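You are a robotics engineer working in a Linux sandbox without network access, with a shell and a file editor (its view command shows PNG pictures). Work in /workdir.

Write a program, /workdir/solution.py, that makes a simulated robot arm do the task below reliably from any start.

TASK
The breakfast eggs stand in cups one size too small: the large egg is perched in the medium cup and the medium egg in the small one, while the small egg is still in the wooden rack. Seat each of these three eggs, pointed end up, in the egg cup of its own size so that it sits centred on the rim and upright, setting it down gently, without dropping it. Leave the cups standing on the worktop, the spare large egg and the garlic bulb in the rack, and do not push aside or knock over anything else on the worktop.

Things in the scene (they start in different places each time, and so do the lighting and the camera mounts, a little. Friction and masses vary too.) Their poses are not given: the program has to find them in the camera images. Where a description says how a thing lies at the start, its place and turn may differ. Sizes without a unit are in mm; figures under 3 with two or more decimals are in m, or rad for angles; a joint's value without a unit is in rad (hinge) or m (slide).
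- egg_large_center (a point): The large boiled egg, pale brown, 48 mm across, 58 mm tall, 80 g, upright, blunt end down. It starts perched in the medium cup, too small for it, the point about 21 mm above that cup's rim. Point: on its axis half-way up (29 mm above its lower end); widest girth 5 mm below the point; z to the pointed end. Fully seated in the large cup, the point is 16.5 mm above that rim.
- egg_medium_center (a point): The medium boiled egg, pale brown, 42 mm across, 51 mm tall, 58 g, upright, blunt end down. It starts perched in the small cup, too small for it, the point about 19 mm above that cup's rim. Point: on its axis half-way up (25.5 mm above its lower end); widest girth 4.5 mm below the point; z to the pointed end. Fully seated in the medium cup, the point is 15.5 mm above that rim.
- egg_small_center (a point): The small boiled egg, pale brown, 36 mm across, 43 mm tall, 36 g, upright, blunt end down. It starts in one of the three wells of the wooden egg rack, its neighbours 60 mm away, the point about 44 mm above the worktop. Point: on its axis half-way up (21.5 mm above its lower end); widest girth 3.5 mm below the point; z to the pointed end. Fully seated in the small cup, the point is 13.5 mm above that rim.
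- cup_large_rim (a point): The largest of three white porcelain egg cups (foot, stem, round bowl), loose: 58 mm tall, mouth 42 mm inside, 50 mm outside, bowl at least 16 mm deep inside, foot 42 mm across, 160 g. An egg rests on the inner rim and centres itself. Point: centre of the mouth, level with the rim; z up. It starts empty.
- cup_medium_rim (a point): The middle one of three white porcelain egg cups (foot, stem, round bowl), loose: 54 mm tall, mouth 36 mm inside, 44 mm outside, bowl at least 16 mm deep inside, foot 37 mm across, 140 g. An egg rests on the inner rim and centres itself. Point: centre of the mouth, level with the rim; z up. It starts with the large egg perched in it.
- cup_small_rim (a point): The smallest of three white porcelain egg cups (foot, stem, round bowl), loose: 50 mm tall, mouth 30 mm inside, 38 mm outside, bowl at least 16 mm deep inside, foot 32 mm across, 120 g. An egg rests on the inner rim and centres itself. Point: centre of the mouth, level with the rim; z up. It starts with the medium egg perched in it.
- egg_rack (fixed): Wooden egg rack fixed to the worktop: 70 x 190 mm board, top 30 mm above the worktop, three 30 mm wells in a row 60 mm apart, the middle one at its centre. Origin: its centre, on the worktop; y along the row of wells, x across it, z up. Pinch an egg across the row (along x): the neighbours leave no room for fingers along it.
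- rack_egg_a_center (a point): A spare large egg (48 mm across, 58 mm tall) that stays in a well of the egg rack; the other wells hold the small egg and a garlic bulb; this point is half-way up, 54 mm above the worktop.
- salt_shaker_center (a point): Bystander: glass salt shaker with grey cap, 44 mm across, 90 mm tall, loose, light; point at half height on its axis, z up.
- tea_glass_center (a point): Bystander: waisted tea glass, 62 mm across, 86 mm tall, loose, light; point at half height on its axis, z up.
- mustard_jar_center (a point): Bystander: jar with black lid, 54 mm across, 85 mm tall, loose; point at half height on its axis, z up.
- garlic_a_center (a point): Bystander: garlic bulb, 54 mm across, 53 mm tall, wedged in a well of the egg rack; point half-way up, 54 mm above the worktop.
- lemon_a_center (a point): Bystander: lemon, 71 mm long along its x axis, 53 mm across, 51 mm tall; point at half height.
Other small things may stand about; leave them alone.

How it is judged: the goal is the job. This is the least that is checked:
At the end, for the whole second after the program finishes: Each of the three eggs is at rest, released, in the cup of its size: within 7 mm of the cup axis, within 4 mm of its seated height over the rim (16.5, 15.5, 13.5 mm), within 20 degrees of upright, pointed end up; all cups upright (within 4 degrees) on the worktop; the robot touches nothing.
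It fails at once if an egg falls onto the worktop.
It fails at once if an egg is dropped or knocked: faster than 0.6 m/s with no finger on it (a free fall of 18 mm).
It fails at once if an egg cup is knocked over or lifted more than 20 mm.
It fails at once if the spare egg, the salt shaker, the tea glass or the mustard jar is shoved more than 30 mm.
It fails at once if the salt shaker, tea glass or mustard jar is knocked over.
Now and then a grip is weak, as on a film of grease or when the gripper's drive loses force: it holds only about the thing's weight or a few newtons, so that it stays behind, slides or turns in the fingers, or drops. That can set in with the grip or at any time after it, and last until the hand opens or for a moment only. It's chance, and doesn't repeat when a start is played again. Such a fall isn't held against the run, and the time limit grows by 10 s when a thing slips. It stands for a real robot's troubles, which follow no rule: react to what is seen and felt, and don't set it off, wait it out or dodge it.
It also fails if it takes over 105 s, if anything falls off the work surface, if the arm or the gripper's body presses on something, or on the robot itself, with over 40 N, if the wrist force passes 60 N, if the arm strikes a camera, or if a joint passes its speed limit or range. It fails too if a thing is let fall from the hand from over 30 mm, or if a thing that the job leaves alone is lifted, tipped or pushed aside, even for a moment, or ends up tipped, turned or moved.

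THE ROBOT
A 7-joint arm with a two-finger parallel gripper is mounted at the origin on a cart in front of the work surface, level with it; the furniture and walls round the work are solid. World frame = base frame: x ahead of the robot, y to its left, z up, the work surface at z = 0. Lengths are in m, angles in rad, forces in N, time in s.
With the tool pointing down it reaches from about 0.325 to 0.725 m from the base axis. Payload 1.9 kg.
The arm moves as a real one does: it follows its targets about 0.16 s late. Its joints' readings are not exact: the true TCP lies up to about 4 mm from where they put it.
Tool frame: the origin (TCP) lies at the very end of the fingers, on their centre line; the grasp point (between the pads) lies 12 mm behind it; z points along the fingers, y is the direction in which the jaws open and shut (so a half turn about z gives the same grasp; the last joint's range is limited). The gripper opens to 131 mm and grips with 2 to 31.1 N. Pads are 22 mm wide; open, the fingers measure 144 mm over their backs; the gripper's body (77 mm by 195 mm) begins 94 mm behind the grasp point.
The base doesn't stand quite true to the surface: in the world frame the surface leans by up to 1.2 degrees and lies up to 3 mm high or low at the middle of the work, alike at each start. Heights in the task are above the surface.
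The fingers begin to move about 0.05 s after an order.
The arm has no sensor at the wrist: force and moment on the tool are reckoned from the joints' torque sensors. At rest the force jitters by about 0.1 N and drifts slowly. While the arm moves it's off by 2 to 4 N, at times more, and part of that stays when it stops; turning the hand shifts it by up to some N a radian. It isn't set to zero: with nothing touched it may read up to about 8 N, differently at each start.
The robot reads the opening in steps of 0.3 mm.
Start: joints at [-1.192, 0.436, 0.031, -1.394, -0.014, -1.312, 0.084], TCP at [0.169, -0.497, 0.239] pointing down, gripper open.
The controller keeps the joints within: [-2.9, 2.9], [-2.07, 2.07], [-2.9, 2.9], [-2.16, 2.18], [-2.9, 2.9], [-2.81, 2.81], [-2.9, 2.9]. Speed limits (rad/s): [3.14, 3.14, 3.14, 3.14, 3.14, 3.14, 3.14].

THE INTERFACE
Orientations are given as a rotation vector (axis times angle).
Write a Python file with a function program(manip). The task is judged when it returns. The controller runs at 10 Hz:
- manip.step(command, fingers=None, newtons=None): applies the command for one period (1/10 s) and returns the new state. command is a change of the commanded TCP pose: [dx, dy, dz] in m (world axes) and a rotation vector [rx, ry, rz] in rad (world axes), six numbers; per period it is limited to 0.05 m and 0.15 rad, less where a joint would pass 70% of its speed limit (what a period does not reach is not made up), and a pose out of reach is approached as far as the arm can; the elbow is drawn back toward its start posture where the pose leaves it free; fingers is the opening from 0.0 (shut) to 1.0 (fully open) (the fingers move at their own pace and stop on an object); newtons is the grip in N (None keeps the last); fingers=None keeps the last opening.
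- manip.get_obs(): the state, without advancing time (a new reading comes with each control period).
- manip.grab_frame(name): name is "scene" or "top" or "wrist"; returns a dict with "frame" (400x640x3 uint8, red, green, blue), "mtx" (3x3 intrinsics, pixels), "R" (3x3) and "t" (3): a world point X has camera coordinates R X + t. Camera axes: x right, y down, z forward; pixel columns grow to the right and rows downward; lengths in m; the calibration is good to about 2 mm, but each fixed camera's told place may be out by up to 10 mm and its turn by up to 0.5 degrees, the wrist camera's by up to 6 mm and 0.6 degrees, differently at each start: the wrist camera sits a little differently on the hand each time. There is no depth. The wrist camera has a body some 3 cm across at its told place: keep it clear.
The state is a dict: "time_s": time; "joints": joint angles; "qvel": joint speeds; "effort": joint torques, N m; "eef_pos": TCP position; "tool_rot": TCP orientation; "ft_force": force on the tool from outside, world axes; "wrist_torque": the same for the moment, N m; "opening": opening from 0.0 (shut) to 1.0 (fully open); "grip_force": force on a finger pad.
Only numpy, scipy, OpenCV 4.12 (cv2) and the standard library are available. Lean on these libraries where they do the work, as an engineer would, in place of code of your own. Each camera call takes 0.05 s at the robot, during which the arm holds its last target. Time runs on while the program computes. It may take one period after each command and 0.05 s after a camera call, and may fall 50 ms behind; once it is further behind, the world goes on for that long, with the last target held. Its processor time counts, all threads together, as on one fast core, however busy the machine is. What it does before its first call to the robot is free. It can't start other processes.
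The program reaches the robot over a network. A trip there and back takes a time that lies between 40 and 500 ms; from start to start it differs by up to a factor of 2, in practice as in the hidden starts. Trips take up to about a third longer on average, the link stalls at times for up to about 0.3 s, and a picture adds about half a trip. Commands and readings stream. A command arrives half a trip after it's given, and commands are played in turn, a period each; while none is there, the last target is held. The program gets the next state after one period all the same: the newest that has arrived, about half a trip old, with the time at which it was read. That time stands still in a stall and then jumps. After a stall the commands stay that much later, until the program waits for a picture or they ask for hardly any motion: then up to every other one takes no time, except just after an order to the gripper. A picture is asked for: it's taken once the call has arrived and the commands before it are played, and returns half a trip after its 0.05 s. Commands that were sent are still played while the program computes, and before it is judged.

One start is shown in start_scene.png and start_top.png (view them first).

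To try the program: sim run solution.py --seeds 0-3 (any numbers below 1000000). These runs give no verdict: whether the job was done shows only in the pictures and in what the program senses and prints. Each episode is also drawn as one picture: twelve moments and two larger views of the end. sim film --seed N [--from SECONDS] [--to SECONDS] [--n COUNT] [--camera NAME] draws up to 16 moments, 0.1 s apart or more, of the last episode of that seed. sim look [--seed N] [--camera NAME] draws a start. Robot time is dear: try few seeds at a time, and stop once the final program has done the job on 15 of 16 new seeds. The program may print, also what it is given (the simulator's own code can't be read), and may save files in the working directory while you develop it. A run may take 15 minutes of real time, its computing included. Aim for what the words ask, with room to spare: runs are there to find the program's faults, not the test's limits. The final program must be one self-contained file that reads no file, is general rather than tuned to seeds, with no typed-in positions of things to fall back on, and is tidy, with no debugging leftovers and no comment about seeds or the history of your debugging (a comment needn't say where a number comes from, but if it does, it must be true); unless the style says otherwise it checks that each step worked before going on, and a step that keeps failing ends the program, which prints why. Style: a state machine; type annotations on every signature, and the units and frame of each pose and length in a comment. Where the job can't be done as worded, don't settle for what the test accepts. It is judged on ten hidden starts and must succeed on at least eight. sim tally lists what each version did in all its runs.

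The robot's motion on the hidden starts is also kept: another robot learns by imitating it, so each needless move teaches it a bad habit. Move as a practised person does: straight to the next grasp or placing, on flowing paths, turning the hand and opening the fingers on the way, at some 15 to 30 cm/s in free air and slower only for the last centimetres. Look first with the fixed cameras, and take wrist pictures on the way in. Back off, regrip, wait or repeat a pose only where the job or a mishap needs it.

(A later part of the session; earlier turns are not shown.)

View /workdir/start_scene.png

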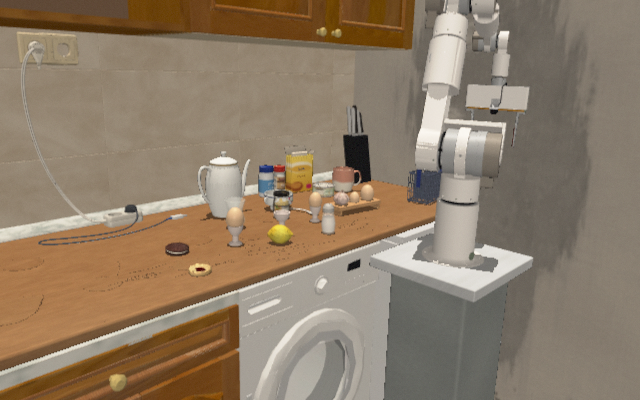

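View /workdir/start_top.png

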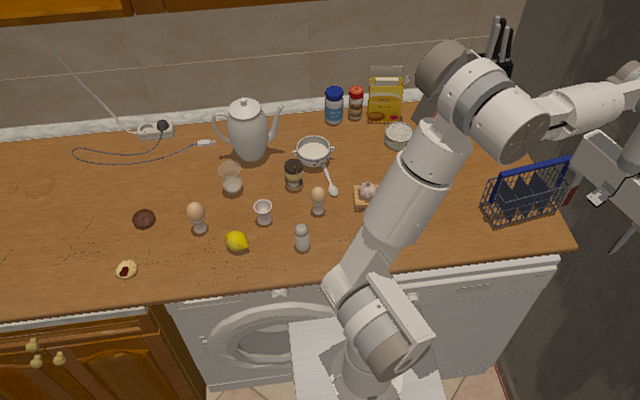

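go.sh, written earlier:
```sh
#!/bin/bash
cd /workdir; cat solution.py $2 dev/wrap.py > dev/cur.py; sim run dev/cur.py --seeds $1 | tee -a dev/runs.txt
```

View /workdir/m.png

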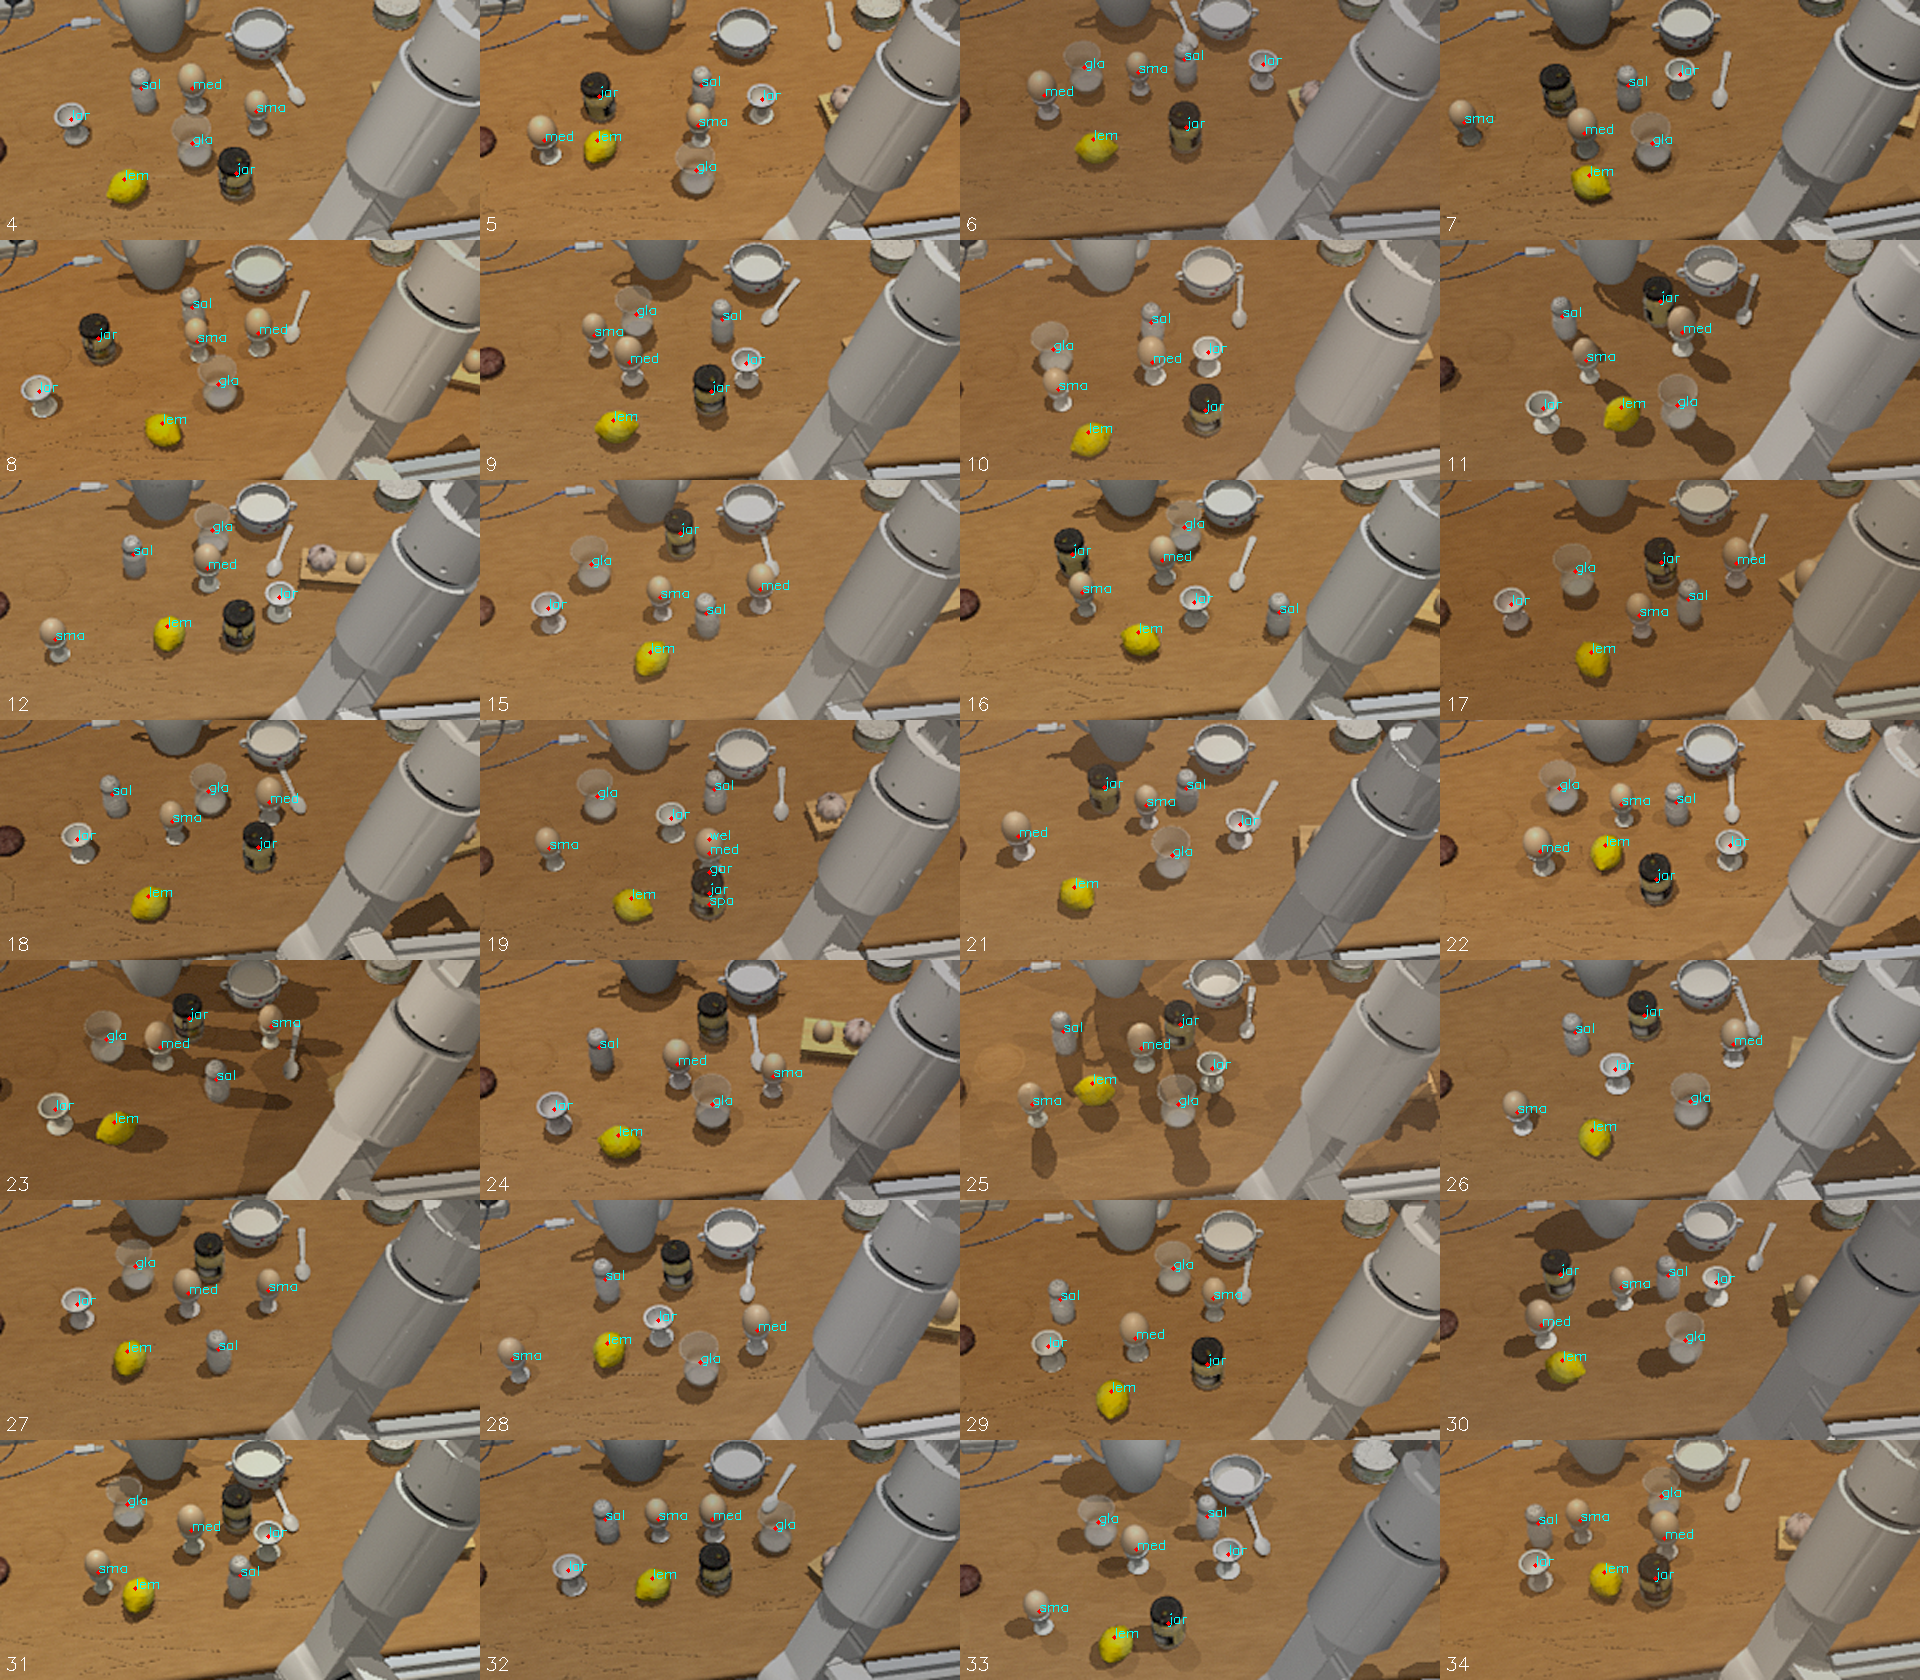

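```bash
cd /workdir && cat -n solution.py | sed -n 1,520p
```

```bash
cd /workdir && cat -n solution.py | sed -n 520,1100p
```

```bash
cd /workdir && for f in dev/go.sh dev/wrap.py dev/dbg.py dev/drop.py dev/t_top.py dev/t_off.py dev/ed.py dev/tr.py; do echo "#### $f"; cat $f; done; ls looks | head -5; ls looks | wc -l; ls data; sim tally
```

```text
     1	"""Seat three boiled eggs, pointed end up, each in the egg cup of its own size.
     2	
     3	The top camera finds the cups, the bystanders and the rack by their shapes. The wrist camera,
     4	calibrated on the finger pads, measures each egg and cup by its outline just before the hand
     5	comes down. The state machine `Job` moves the large, the medium and the small egg in turn.
     6	
     7	Lengths are in m, angles in rad, forces in N and times in s; places in a picture are in px.
     8	"World" is the robot's base frame. "Tool" has its origin at the finger tips, z along the
     9	fingers and y along the jaws. An egg's place is the centre of its widest girth; a cup's or
    10	a bystander's place is the centre of its foot.
    11	"""
    12	from __future__ import annotations
    13	
    14	from collections import Counter
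    15	from collections.abc import Callable
    16	from dataclasses import dataclass, replace
    17	from enum import Enum, auto
    18	from itertools import product
    19	from operator import itemgetter
    20	from typing import Any
    21	
    22	import cv2
    23	import numpy as np
    24	from scipy.optimize import least_squares, linear_sum_assignment
    25	from scipy.spatial.distance import cdist, pdist
    26	from scipy.spatial.transform import Rotation
    27	from scipy.special import betainc
    28	
    29	cv2.setNumThreads(1)
    30	
    31	Array = np.ndarray
    32	UP = np.array([0.0, 0.0, 1.0])  # unit vector along z
    33	
    34	
    35	class Failure(Exception):
    36	    """The job cannot go on; the message says why."""
    37	
    38	
    39	# ---------------------------------------------------------------- the things and the hand
    40	
    41	
    42	@dataclass(frozen=True)
    43	class Size:
    44	    """An egg, half a ball topped by half an ellipsoid, and the cup made for it."""
    45	
    46	    name: str
    47	    radius: float  # m, egg: of the widest girth
    48	    tip: float  # m, egg: from that girth to the pointed end
    49	    height: float  # m, cup: from the worktop to the rim
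    50	    mouth: float  # m, cup: inner radius of the rim
    51	    rim: float  # m, cup: outer radius of the rim
    52	    foot: float  # m, cup: radius of the foot
    53	
    54	
    55	@dataclass
    56	class EggPose:
    57	    """An egg's pose; its user says in which frame."""
    58	
    59	    centre: Array  # m, centre of the widest girth
    60	    axis: Array  # unit vector toward the pointed end
    61	
    62	
    63	LARGE = Size("large", 0.024, 0.034, 0.058, 0.021, 0.025, 0.021)
    64	MEDIUM = Size("medium", 0.021, 0.030, 0.054, 0.018, 0.022, 0.0185)
    65	SMALL = Size("small", 0.018, 0.025, 0.050, 0.015, 0.019, 0.016)
    66	CUPS = {size.name: size for size in (LARGE, MEDIUM, SMALL)}
    67	RACK_TOP = 0.030  # m above the worktop
    68	RACK_HALF_WIDTH = 0.042  # m, radius of discs round the wells that cover the board
    69	WELL_RADIUS = 0.015  # m
    70	WELL_PITCH = 0.060  # m between neighbouring wells
    71	BULK = {  # m: radius and height of an upright cylinder round each thing; cups and well with an egg in them
    72	    "large": (0.025, 0.104), "medium": (0.024, 0.104), "small": (0.021, 0.095),
    73	    "salt": (0.022, 0.090), "glass": (0.031, 0.086), "jar": (0.027, 0.085), "lemon": (0.036, 0.051),
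    74	    "well": (0.018, 0.066), "spare": (0.024, 0.083), "garlic": (0.027, 0.081),
    75	}
    76	FULL_GAP = 0.131  # m between the open pads
    77	FINGER_HALF_WIDTH, FINGER_THICKNESS, FINGER_LENGTH = 0.011, 0.0065, 0.106  # m, along tool x, y and z
    78	
    79	
    80	def resting_height(egg: Size, holder: str | None) -> float:
    81	    """Height (m above the worktop) of an egg's girth in a cup, in a well of the rack, or (None) lying free."""
    82	    if holder is None:
    83	        return egg.radius
    84	    height, mouth = (RACK_TOP, WELL_RADIUS) if holder == "well" else (CUPS[holder].height, CUPS[holder].mouth)
    85	    return height + float(np.sqrt(egg.radius**2 - mouth**2))
    86	
    87	
    88	# ---------------------------------------------------------------- geometry
    89	
    90	
    91	def unit(vectors: Array) -> Array:
    92	    """The vectors along the last axis, scaled to length 1."""
    93	    return vectors / np.linalg.norm(vectors, axis=-1, keepdims=True)
    94	
    95	
    96	def angle_between(a: Array, b: Array) -> float:
    97	    """Angle (rad) between two unit vectors of one frame."""
    98	    return float(np.arccos(np.clip(a @ b, -1.0, 1.0)))
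    99	
   100	
   101	def flat_distance(a: Array, b: Array) -> float:
   102	    """Distance (m) between two points of the world frame, seen from above."""
   103	    return float(np.linalg.norm(a[:2] - b[:2]))
   104	
   105	
   106	def circle(count: int) -> Array:
   107	    """Points spread evenly round the unit circle in the x-y plane."""
   108	    angles = np.arange(count) * 2 * np.pi / count
   109	    return np.c_[np.cos(angles), np.sin(angles), np.zeros(count)]
   110	
   111	
   112	def leaning(angle: float) -> list[Array]:
   113	    """Six unit vectors (world) at an angle (rad) from upright, spread evenly round it."""
   114	    return list(np.cos(angle) * UP + np.sin(angle) * circle(6))
   115	
   116	
   117	@dataclass
   118	class Pose:
   119	    """A frame given in its parent frame."""
   120	
   121	    pos: Array  # m
   122	    rot: Rotation
   123	
   124	    def outward(self, points: Array) -> Array:
   125	        """Points (m) of this frame, in the parent frame."""
   126	        return self.rot.apply(points) + self.pos
   127	
   128	    def inward(self, points: Array) -> Array:
   129	        """Points (m) of the parent frame, in this frame."""
   130	        return self.rot.inv().apply(points - self.pos)
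   131	
   132	
   133	@dataclass
   134	class View:
   135	    """A picture with the camera that took it, in the world or the tool frame."""
   136	
   137	    image: Array  # float32 RGB
   138	    intrinsics: Array  # px
   139	    axes: Array  # columns: the camera's x, y and z axes
   140	    eye: Array  # m, the camera's place
   141	
   142	    def project(self, points: Array) -> Array:
   143	        """Pixels (column, row) of points (m, the view's frame)."""
   144	        rays = (points - self.eye) @ (self.axes @ self.intrinsics.T)
   145	        return rays[..., :2] / rays[..., 2:]
   146	
   147	    def on_plane(self, pixels: Array, z: float) -> Array:
   148	        """The points (m, the view's frame) at height z (m) that are seen at pixels."""
   149	        rays = np.insert(pixels, 2, 1, axis=-1) @ np.linalg.inv(self.axes @ self.intrinsics.T)
   150	        return self.eye + rays * (z - self.eye[2]) / rays[..., 2:]
   151	
   152	    def carried(self, pose: Pose) -> View:
   153	        """This view in the parent frame of `pose`, which is the view's present frame."""
   154	        return replace(self, axes=pose.rot.as_matrix() @ self.axes, eye=pose.outward(self.eye))
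   155	
   156	
   157	# ---------------------------------------------------------------- finding things by their shapes
   158	
   159	# A look is a list of turned parts, painted in order: a profile of (height above the worktop, radius)
   160	# in m, and its shade (paleness: wood 0, porcelain 1; darkness: 0 to 1).
   161	Look = list[tuple[list[tuple[float, float]], tuple[float, float]]]
   162	PORCELAIN, SHELL = (1.0, 0.0), (0.45, 0.0)
   163	ANCHOR = 0.045  # m above the worktop: the point of a look's axis that a match gives
   164	NO_FIT = 9.0  # misfit outside the region searched
   165	
   166	
   167	def cup_look(cup: Size) -> Look:
   168	    """An empty egg cup."""
   169	    return [([(0.0, cup.foot), (0.003, cup.foot), (0.009, 0.008), (cup.height - 0.030, 0.008),
   170	              (cup.height - 0.018, 0.75 * cup.rim), (cup.height, cup.rim)], PORCELAIN)]
   171	
   172	
   173	def egg_look(egg: Size, girth: float) -> Look:
   174	    """An upright egg with its girth at a height (m above the worktop)."""
   175	    slope = np.linspace(-0.7, np.pi / 2, 9)
   176	    heights = girth + np.sin(slope) * np.where(slope > 0, egg.tip, egg.radius)
   177	    return [(list(zip(heights, egg.radius * np.cos(slope))), SHELL)]
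   178	
   179	
   180	WORKTOP_LOOKS: dict[str, Look] = {
   181	    "large": cup_look(LARGE),
   182	    "medium": cup_look(MEDIUM) + egg_look(LARGE, resting_height(LARGE, "medium")),
   183	    "small": cup_look(SMALL) + egg_look(MEDIUM, resting_height(MEDIUM, "small")),
   184	    "salt": [([(0.0, 0.019), (0.030, 0.022), (0.065, 0.016), (0.078, 0.017), (0.090, 0.008)], (0.95, 0.0))],
   185	    "glass": [([(0.020, 0.028), (0.052, 0.022), (0.086, 0.031)], (0.47, 0.0)),
   186	              ([(0.0, 0.020), (0.020, 0.027)], (0.82, 0.0))],
   187	    "jar": [([(0.0, 0.026), (0.065, 0.027)], (0.3, 0.0)), ([(0.072, 0.025), (0.085, 0.025)], (0.7, 1.0))],
   188	    "lemon": [([(0.005, 0.015), (0.025, 0.030), (0.045, 0.018)], (-0.5, 0.0))],
   189	}
   190	RACK_LOOKS: dict[str, Look] = {
   191	    "well": egg_look(SMALL, resting_height(SMALL, "well")),
   192	    "spare": egg_look(LARGE, resting_height(LARGE, "well")),
   193	    "garlic": [([(0.036, 0.020), (0.048, 0.027), (0.062, 0.020), (0.078, 0.004)], (0.7, 0.0))],
   194	}
   195	
   196	
   197	def disc(size: int) -> Array:
   198	    """A round structuring element, `size` px across."""
   199	    return cv2.getStructuringElement(cv2.MORPH_ELLIPSE, (size, size))
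   200	
   201	
   202	def polygon_mask(view: View, corners: Array) -> Array:
   203	    """Mask of the convex hull of some pixels."""
   204	    mask = np.zeros(view.image.shape[:2], np.uint8)
   205	    cv2.fillConvexPoly(mask, cv2.convexHull(np.rint(corners).astype(np.int32)), 1)
   206	    return mask > 0
   207	
   208	
   209	def cylinder_mask(view: View, cylinders: Array) -> Array:
   210	    """Mask of the pixels that upright cylinders cover; a row is x, y, radius and height (m, world)."""
   211	    mask = np.zeros(view.image.shape[:2], bool)
   212	    for x, y, radius, height in cylinders:
   213	        ring = [x, y, 0.0] + radius * circle(12)
   214	        mask |= polygon_mask(view, view.project(np.vstack([ring, ring + height * UP])))
   215	    return mask
   216	
   217	
   218	def reach_region(view: View) -> Array:
   219	    """Mask of the pixels that look on the worktop, in and a little beyond the arm's reach; view in the world."""
   220	    rows, columns = view.image.shape[:2]
   221	    points = view.on_plane(np.stack(np.meshgrid(np.arange(2, columns, 4), np.arange(2, rows, 4)), -1), ANCHOR)
   222	    inside = (points[..., 0] > 0.28) & (np.linalg.norm(points, axis=-1) < 0.78)  # m, world
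   223	    return cv2.resize(inside.astype(np.uint8), (columns, rows), interpolation=cv2.INTER_NEAREST) > 0
   224	
   225	
   226	def shades(view: View) -> Array:
   227	    """Paleness and darkness of each pixel. Paleness rests on blue / red, which shadows leave alone."""
   228	    red = view.image[..., 0] + 2
   229	    ratio = (view.image[..., 2] + 2) / red
   230	    worktop = reach_region(view) & (ratio < 0.6)
   231	    if not worktop.any():
   232	        raise Failure("the worktop is not in the picture")
   233	    wood = np.median(ratio[worktop][::7])
   234	    whites = ratio[(ratio > 0.72) & (red > 100)]
   235	    white = np.median(whites[::7]) if whites.size > 5000 else 0.9
   236	    pale = np.clip((ratio - wood) / (white - wood), -0.5, 1.0)
   237	    dark = np.clip((0.75 - red / np.median(red[worktop][::7])) / 0.3, 0.0, 1.0) * (pale > 0.2)
   238	    return cv2.GaussianBlur(np.dstack([pale, dark]).astype(np.float32), (0, 0), 0.7)
   239	
   240	
   241	def open_region(view: View, shade: Array) -> Array:
   242	    """Mask of the worktop in reach, without big pale things such as the arm itself."""
   243	    big = cv2.morphologyEx((shade[..., 0] > 0.6).astype(np.uint8), cv2.MORPH_OPEN, disc(27))
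   244	    return reach_region(view) & (big == 0)
   245	
   246	
   247	def draw_look(view: View, look: Look, base: Array, ground: float) -> tuple[Array, Array, Array]:
   248	    """Template, mask and anchor pixel of a look standing at `base` (m, world) on paleness `ground`."""
   249	    anchor = view.project(base + ANCHOR * UP)
   250	    ring = circle(16)
   251	    parts = [view.project(base + np.array([z * UP + r * ring for z, r in profile])) - anchor for profile, _ in look]
   252	    points = np.vstack(parts).reshape(-1, 2)
   253	    margin = int(max(2, np.ptp(points[:, 0]) / 12))  # px of ground round the look that count too
   254	    corner = np.floor(points.min(0)).astype(int) - margin - 1
   255	    width, height = np.ceil(points.max(0)).astype(int) + margin + 2 - corner
   256	    fine = np.full((4 * height, 4 * width, 3), (ground, 0, 0), np.float32)
   257	    for rings, (_, shade) in zip(parts, look):
   258	        rings = np.rint((rings - corner) * 4 + 1.5).astype(np.int32)
   259	        for i in range(len(rings) - 1):
   260	            cv2.fillConvexPoly(fine, cv2.convexHull(rings[i:i + 2].reshape(-1, 2)), (*shade, 1.0))
   261	    drawn = cv2.resize(fine, (width, height), interpolation=cv2.INTER_AREA)
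   262	    mask = cv2.dilate((drawn[..., 2] > 0.4).astype(np.uint8), disc(2 * margin + 1))
   263	    channels = 2 if drawn[..., 1].any() else 1
   264	    return np.atleast_3d(cv2.GaussianBlur(drawn[..., :channels], (0, 0), 0.8)), mask, -corner
   265	
   266	
   267	def misfit_map(view: View, shade: Array, look: Look, region: Array, tile: int, ground: float = 0.0) -> Array:
   268	    """How badly a look fits with its anchor at each pixel of a region: 0 is perfect, 1 like bare wood.
   269	
   270	    The look is drawn anew for each square of `tile` px, as perspective changes it.
   271	    """
   272	    misfit = np.full(region.shape, NO_FIT, np.float32)
   273	    left, top, width, height = cv2.boundingRect(region.astype(np.uint8))
   274	    for y, x in product(range(top, top + height, tile), range(left, left + width, tile)):
   275	        part = region[y:min(y + tile, top + height), x:min(x + tile, left + width)]
   276	        if not part.any():
   277	            continue
   278	        rows, columns = part.shape
   279	        base = view.on_plane(np.array([x + columns / 2, y + rows / 2]), ANCHOR) - ANCHOR * UP
   280	        template, mask, anchor = draw_look(view, look, base, ground)
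   281	        ys = np.arange(rows + template.shape[0] - 1) + y - anchor[1]
   282	        xs = np.arange(columns + template.shape[1] - 1) + x - anchor[0]
   283	        window = shade.take(ys, 0, mode="clip").take(xs, 1, mode="clip")[..., :template.shape[2]]
   284	        errors = cv2.matchTemplate(window, template, cv2.TM_SQDIFF, mask=mask)
   285	        misfit[y:y + rows, x:x + columns] = np.where(part, errors / np.sum(template[mask > 0] ** 2), NO_FIT)
   286	    return misfit
   287	
   288	
   289	def dips(misfit: Array, limit: float) -> Array:
   290	    """Pixels (column, row) of a misfit map's local minima below a limit, the lowest first."""
   291	    found = (misfit < limit) & (misfit == cv2.erode(misfit, np.ones((15, 15), np.uint8)))
   292	    return np.argwhere(found)[np.argsort(misfit[found]), ::-1]
   293	
   294	
   295	def find_standing_things(view: View) -> dict[str, Array]:
   296	    """Places (m, world) of the cups as they start and of the bystanders, in a top view."""
   297	    shade = shades(view)
   298	    region = open_region(view, shade)
   299	    maps = [misfit_map(view, shade, look, region, 64) for look in WORKTOP_LOOKS.values()]
   300	    sites = dips(np.min(maps, axis=0), 0.7)
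   301	    near = np.array([cv2.erode(misfit, np.ones((11, 11), np.uint8))[sites[:, 1], sites[:, 0]] for misfit in maps])
   302	    places = {}
   303	    for kind, site in zip(*linear_sum_assignment(np.log(near + 0.01))):
   304	        if near[kind, site] < 0.7:
   305	            x, y = np.maximum(sites[site] - 5, 0)
   306	            best = cv2.minMaxLoc(maps[kind][y:y + 11, x:x + 11])[2]
   307	            places[list(WORKTOP_LOOKS)[kind]] = view.on_plane(np.add(best, (x, y)), ANCHOR) - ANCHOR * UP
   308	    return places
   309	
   310	
   311	def find_rack(view: View) -> dict[str, Array]:
   312	    """Places (m, world) of the small egg's well, the spare egg and the garlic in a top view, if all show."""
   313	    shade = shades(view)
   314	    region = open_region(view, shade)
   315	    candidates = []
   316	    for look in RACK_LOOKS.values():
   317	        misfit = misfit_map(view, shade, look, region, 128, ground=0.12)
   318	        candidates.append([(misfit[y, x], view.on_plane(np.array([x, y]), ANCHOR) - ANCHOR * UP)
   319	                           for x, y in dips(misfit, 0.25)[:8]])
   320	    rows = []
   321	    for triple in product(*candidates):
   322	        misfits, places = zip(*triple)
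   323	        if np.abs(np.sort(pdist(places)) - np.array([1, 1, 2]) * WELL_PITCH).max() < 0.008:  # m
   324	            rows.append((sum(misfits), places))
   325	    return dict(zip(RACK_LOOKS, min(rows, key=itemgetter(0))[1])) if rows else {}
   326	
   327	
   328	def find_other_things(views: list[View], known: Array) -> Array:
   329	    """Cylinders round whatever all top views show on the worktop besides the known ones (rows in m, world)."""
   330	    grid = np.stack(np.meshgrid(np.arange(0.30, 0.86, 0.01), np.arange(-0.65, 0.70, 0.01)), -1).reshape(-1, 2)
   331	    columns = np.array([np.c_[grid, np.full(len(grid), z)] for z in np.arange(0.005, 0.23, 0.01)])  # m, world
   332	    filled = np.ones(columns.shape[:2], bool)
   333	    for view in views:
   334	        solid = (np.abs(shades(view)[..., 0]) > 0.3) & ~cylinder_mask(view, known + [0, 0, 0.004, 0.004])
   335	        pixels = view.project(columns).astype(np.float32)
   336	        filled &= cv2.remap(solid.astype(np.uint8), pixels, None, cv2.INTER_NEAREST) > 0
   337	    heights = 0.01 * np.cumprod(filled, axis=0).sum(0)  # m above the worktop
   338	    return np.c_[grid, 0.007 + 0.07 * heights, heights][heights > 0]  # tall things may overhang their foot
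   339	
   340	
   341	def find_loose_eggs(view: View, egg: Size, known: Array) -> Array:
   342	    """Places (m, world) where an egg may lie on the worktop, clear of the known cylinders; likeliest first."""
   343	    ball = replace(egg, radius=1.08 * egg.radius, tip=1.08 * egg.radius)
   344	    region = reach_region(view) & ~cylinder_mask(view, known)
   345	    misfit = misfit_map(view, shades(view), egg_look(ball, ANCHOR), region, 160)
   346	    return view.on_plane(dips(misfit, 0.45)[:4], egg.radius)
   347	
   348	
   349	def spot_egg(view: View, egg: Size, guess: Array, within: float) -> Array:
   350	    """Rough place (m, world) of an egg that is `within` (m) sideways of a guess, in a wrist view."""
   351	    region = polygon_mask(view, view.project(guess + within * circle(12)))
   352	    if not region.any():
   353	        return guess
   354	    misfit = misfit_map(view, shades(view), egg_look(egg, ANCHOR), region, max(region.shape))
   355	    return view.on_plane(np.array(cv2.minMaxLoc(misfit)[2]), guess[2])
   356	
   357	
   358	# ---------------------------------------------------------------- measuring things by their outlines
   359	
   360	Outline = tuple[Array, Array]  # pixels, and their outward unit normals in the picture
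   361	PAD_TINT, CUP_TINT = np.array([0.38, 0.33]), np.array([0.97, 0.88])  # green / red and blue / red
   362	SHELL_BLUES = (0.40, 0.73)  # least and most blue / red of an egg
   363	# A finger's red pad as the wrist camera sees it; m, tool frame, y counted out from the gap's edge.
   364	PAD_END, PAD_ROOT, PAD_HALF_WIDTH, PAD_FACE, PAD_BACK = -0.0045, -0.0652, 0.0095, -0.0003, 0.0026
   365	FACETS = 0.00058  # m by which a cup's faceted outline lies inside its stated radius
   366	GAMMA = 1.6  # edges blur about linearly in the pixel values raised to this power
   367	EDGE_NOISE = 0.4  # px
   368	EDGE_BIAS = 0.18  # px by which all edges of an outline may lie out or in together
   369	SEEN, WELL_SEEN = 0.5, 0.82  # shares of an outline that have to lie on edges
   370	
   371	
   372	def tint(colours: Array) -> Array:
   373	    """Green / red and blue / red of RGB colours."""
   374	    return (colours[..., 1:] + 2) / (colours[..., :1] + 2)
   375	
   376	
   377	def find_edges(view: View, outline: Outline, own_tint: Array, reach: float) -> tuple[Array, Array]:
   378	    """Pixels where a tint ends, up to `reach` (px) along an outline's normals, and which of them are clear."""
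   379	    points, normals = outline
   380	    along = np.arange(-reach - 3, reach + 3.1, 0.5)  # px
   381	    grid = (points[:, None] + along[:, None] * normals[:, None]).astype(np.float32)
   382	    profiles = cv2.remap(view.image, grid, None, cv2.INTER_LINEAR, borderMode=cv2.BORDER_REPLICATE)
   383	    smooth = cv2.blur(profiles, (3, 1))
   384	    inner, outer = smooth[:, 1:-9], smooth[:, 9:-1]  # the colours 2 px to either side of each sample
   385	    score = (np.minimum(np.linalg.norm(tint(outer) - own_tint, axis=-1), 0.3)
   386	             - np.linalg.norm(tint(inner) - own_tint, axis=-1)
   387	             + 0.1 * np.linalg.norm(tint(inner) - tint(outer), axis=-1))
   388	    ray, at = np.arange(len(points)), score.argmax(1)
   389	    clear = score[ray, at] > 0.04
   390	    for _ in range(2):
   391	        # Square to the inner colour, its shading drops out and a clean step up to the outer colour is left.
   392	        own, other = unit((inner[ray, at] + 1) ** GAMMA), (outer[ray, at] + 1) ** GAMMA
   393	        square = other - np.sum(other * own, axis=1, keepdims=True) * own
   394	        light = (profiles[ray[:, None], at[:, None] + np.arange(1, 10)] + 1) ** GAMMA
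   395	        rise = np.einsum("rsc,rc->rs", light, square) / (np.sum(square**2, axis=1, keepdims=True) + 1e-3)
   396	        offsets = along[at + 9] + 0.25 - 0.5 * np.clip(rise, -0.5, 1.5).sum(1)
   397	        at = np.clip(np.rint((offsets - along[5]) * 2).astype(int), 0, score.shape[1] - 1)
   398	    edges = points + offsets[:, None] * normals
   399	    return edges, clear & np.all((edges > 3) & (edges < np.array(view.image.shape[1::-1]) - 4), axis=1)
   400	
   401	
   402	def robust_residuals(values: Array, slopes: Array, gaps: Array) -> Array:
   403	    """Residuals of `slopes @ values = gaps` under a Cauchy loss, and of the values being near 0."""
   404	    errors = gaps - slopes @ values
   405	    return np.r_[np.sign(errors) * np.sqrt(np.log1p(errors**2)), values]
   406	
   407	
   408	def fit_outline(view: View, model: Callable[[Array], Outline], spread: Array, own_tint: Array,
   409	                reaches: tuple[float, ...], visible: Callable[[Array], Array] | None = None,
   410	                start: Array | None = None) -> tuple[Array, float]:
   411	    """Fit a model's parameters, each expected to be 0 within its `spread`, to the edges of a tint.
   412	
   413	    Edges are sought within each of the `reaches` (px) in turn. Returns the parameters and the
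   414	    share of the visible outline that lies on an edge.
   415	    """
   416	    scaled = np.r_[np.zeros(len(spread)) if start is None else start / spread, 0.0]  # the last is the edge bias
   417	    share = 0.0
   418	    for reach in reaches:
   419	        values = scaled[:-1] * spread
   420	        points, normals = model(values)
   421	        shown = np.ones(len(points), bool) if visible is None else visible(values)
   422	        edges, clear = find_edges(view, (points, normals), own_tint, reach)
   423	        used = clear & shown
   424	        if used.sum() < 12:
   425	            return values, 0.0
   426	        nudged = np.array([model(values + 0.01 * nudge)[0] for nudge in np.diag(spread)])
   427	        slopes = np.c_[np.sum((nudged - points) * normals, axis=-1).T / 0.01, np.full(len(points), EDGE_BIAS)][used]
   428	        gaps = np.sum((edges - points) * normals, axis=1)[used] + slopes[:, :-1] @ scaled[:-1]  # px
   429	        noise = max(EDGE_NOISE, reach / 7)  # px
   430	        scaled = least_squares(robust_residuals, scaled, args=(slopes / noise, gaps / noise),
   431	                               method="lm", ftol=1e-4, max_nfev=150).x
   432	        share = np.exp(-((gaps - slopes @ scaled) ** 2)).sum() / shown.sum()
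   433	    return scaled[:-1] * spread, float(share)
   434	
   435	
   436	def remounted(view: View, error: Array) -> View:
   437	    """A view in the tool frame with its camera shifted (m, tool) and turned (rad, camera axes)."""
   438	    return replace(view, axes=view.axes @ cv2.Rodrigues(error[3:])[0], eye=view.eye + error[:3])
   439	
   440	
   441	def measure_mount(view: View, gap: float) -> Array | None:
   442	    """The wrist camera's mounting error, from the pads of fingers `gap` (m) apart; view in the tool frame."""
   443	    points, tangents = [], []  # m, tool
   444	    for side in (-1, 1):
   445	        face, back, x = side * (gap / 2 + PAD_FACE), side * (gap / 2 + PAD_BACK), PAD_HALF_WIDTH
   446	        for first, last, count in (((x, back, PAD_END), (x, back, PAD_ROOT), 30),
   447	                                   ((x, back, PAD_ROOT), (-x, back, PAD_ROOT), 14),
   448	                                   ((-x, face, PAD_ROOT), (-x, face, PAD_END), 30),
   449	                                   ((-x, face, PAD_END), (x, face, PAD_END), 10)):
   450	            points.append(np.linspace(first, last, count + 4)[2:-2])
   451	            tangents.append(np.tile(side * np.subtract(last, first), (count, 1)))
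   452	    points, tangents = np.vstack(points), np.vstack(tangents)
   453	
   454	    def model(error: Array) -> Outline:
   455	        camera = remounted(view, error)
   456	        pixels = camera.project(points)
   457	        return pixels, unit(camera.project(points + 0.01 * tangents) - pixels)[:, ::-1] * [1, -1]
   458	
   459	    error, share = fit_outline(view, model, np.full(6, 0.003), PAD_TINT, (22, 12, 5, 3))
   460	    return error if share > SEEN else None
   461	
   462	
   463	def egg_outline(view: View, egg: Size, pose: EggPose) -> Outline:
   464	    """The silhouette of an egg whose pose is in the view's frame."""
   465	    distance = np.linalg.norm(pose.centre - view.eye)  # m
   466	    sight = (pose.centre - view.eye) / distance
   467	    across = unit(view.axes[:, 0] - (view.axes[:, 0] @ sight) * sight)
   468	    normals = around = circle(96)[:, :2] @ [across, np.cross(sight, across)]
   469	    for _ in range(3):  # tip each tangent plane until it passes through the eye
   470	        stretch = (egg.tip**2 - egg.radius**2) * np.maximum(normals @ pose.axis, 0)
   471	        touch = egg.radius**2 * normals + stretch[:, None] * pose.axis
   472	        extent = np.sqrt(np.sum(touch * normals, axis=1, keepdims=True))  # m from the centre to the plane
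   473	        normals = around * np.sqrt(1 - (extent / distance) ** 2) - extent / distance * sight
   474	    return view.project(pose.centre + touch / extent), unit(normals @ view.axes[:, :2])
   475	
   476	
   477	def fit_egg(view: View, egg: Size, guess: EggPose, spread: Array, lean: float, start: Array) -> tuple[EggPose, float]:
   478	    """An egg's pose and the share of its outline seen, all in the view's frame.
   479	
   480	    The guess is good to `spread` (m, by axis) and `lean` (rad); the fit begins at the place `start` (m).
   481	    """
   482	    square = np.linalg.svd(guess.axis[None])[2][1:]
   483	
   484	    def pose(change: Array) -> EggPose:
   485	        return EggPose(guess.centre + change[:3], cv2.Rodrigues(change[3:] @ square)[0] @ guess.axis)
   486	
   487	    def model(change: Array) -> Outline:
   488	        return egg_outline(view, egg, pose(change))
   489	
   490	    begin = np.r_[start - guess.centre, 0, 0]
   491	    pixels = model(begin)[0]
   492	    inside = (0.6 * pixels + 0.4 * pixels.mean(0))[None].astype(np.float32)
   493	    own_tint = np.median(tint(cv2.remap(view.image, inside, None, cv2.INTER_LINEAR)[0]), axis=0)
   494	    if not SHELL_BLUES[0] < own_tint[1] < SHELL_BLUES[1]:
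   495	        return guess, 0.0
   496	    change, share = fit_outline(view, model, np.r_[spread, lean, lean], own_tint, (14, 7, 3, 3), start=begin)
   497	    return pose(change), share
   498	
   499	
   500	def measure_egg(view: View, egg: Size, centre: Array, axes: list[Array], spread: Array,
   501	                start: Array | None = None) -> EggPose | None:
   502	    """An egg's pose, if it shows near a place (m), good to `spread` (m, by axis); all in the view's frame.
   503	
   504	    A single axis is trusted. Of several, each is tried as a rough guess until one fits well.
   505	    """
   506	    best, best_share = None, SEEN
   507	    for axis in axes:
   508	        pose, share = fit_egg(view, egg, EggPose(centre, axis), spread, 0.04 if len(axes) == 1 else 0.2,
   509	                              centre if start is None else start)
   510	        if share > WELL_SEEN:
   511	            return pose
   512	        if share > best_share + (0.0 if best is None else 0.05):
   513	            best, best_share = pose, share
   514	    return best
   515	
   516	
   517	def measure_cup(view: View, cup: Size, guess: Array, spread: Array, hidden: Array) -> Array | None:
   518	    """An empty cup's place (m, world), if it shows near a guess that is good to `spread` (m, by axis)."""
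   519	    rings = np.array([radius * circle(96) + z * UP for radius, z in (  # m from the cup's place: rim, foot, belly
   520	        (cup.rim - FACETS, cup.height), (cup.foot - FACETS, 0.002), (0.8 * cup.rim, cup.height - 0.015))])
```

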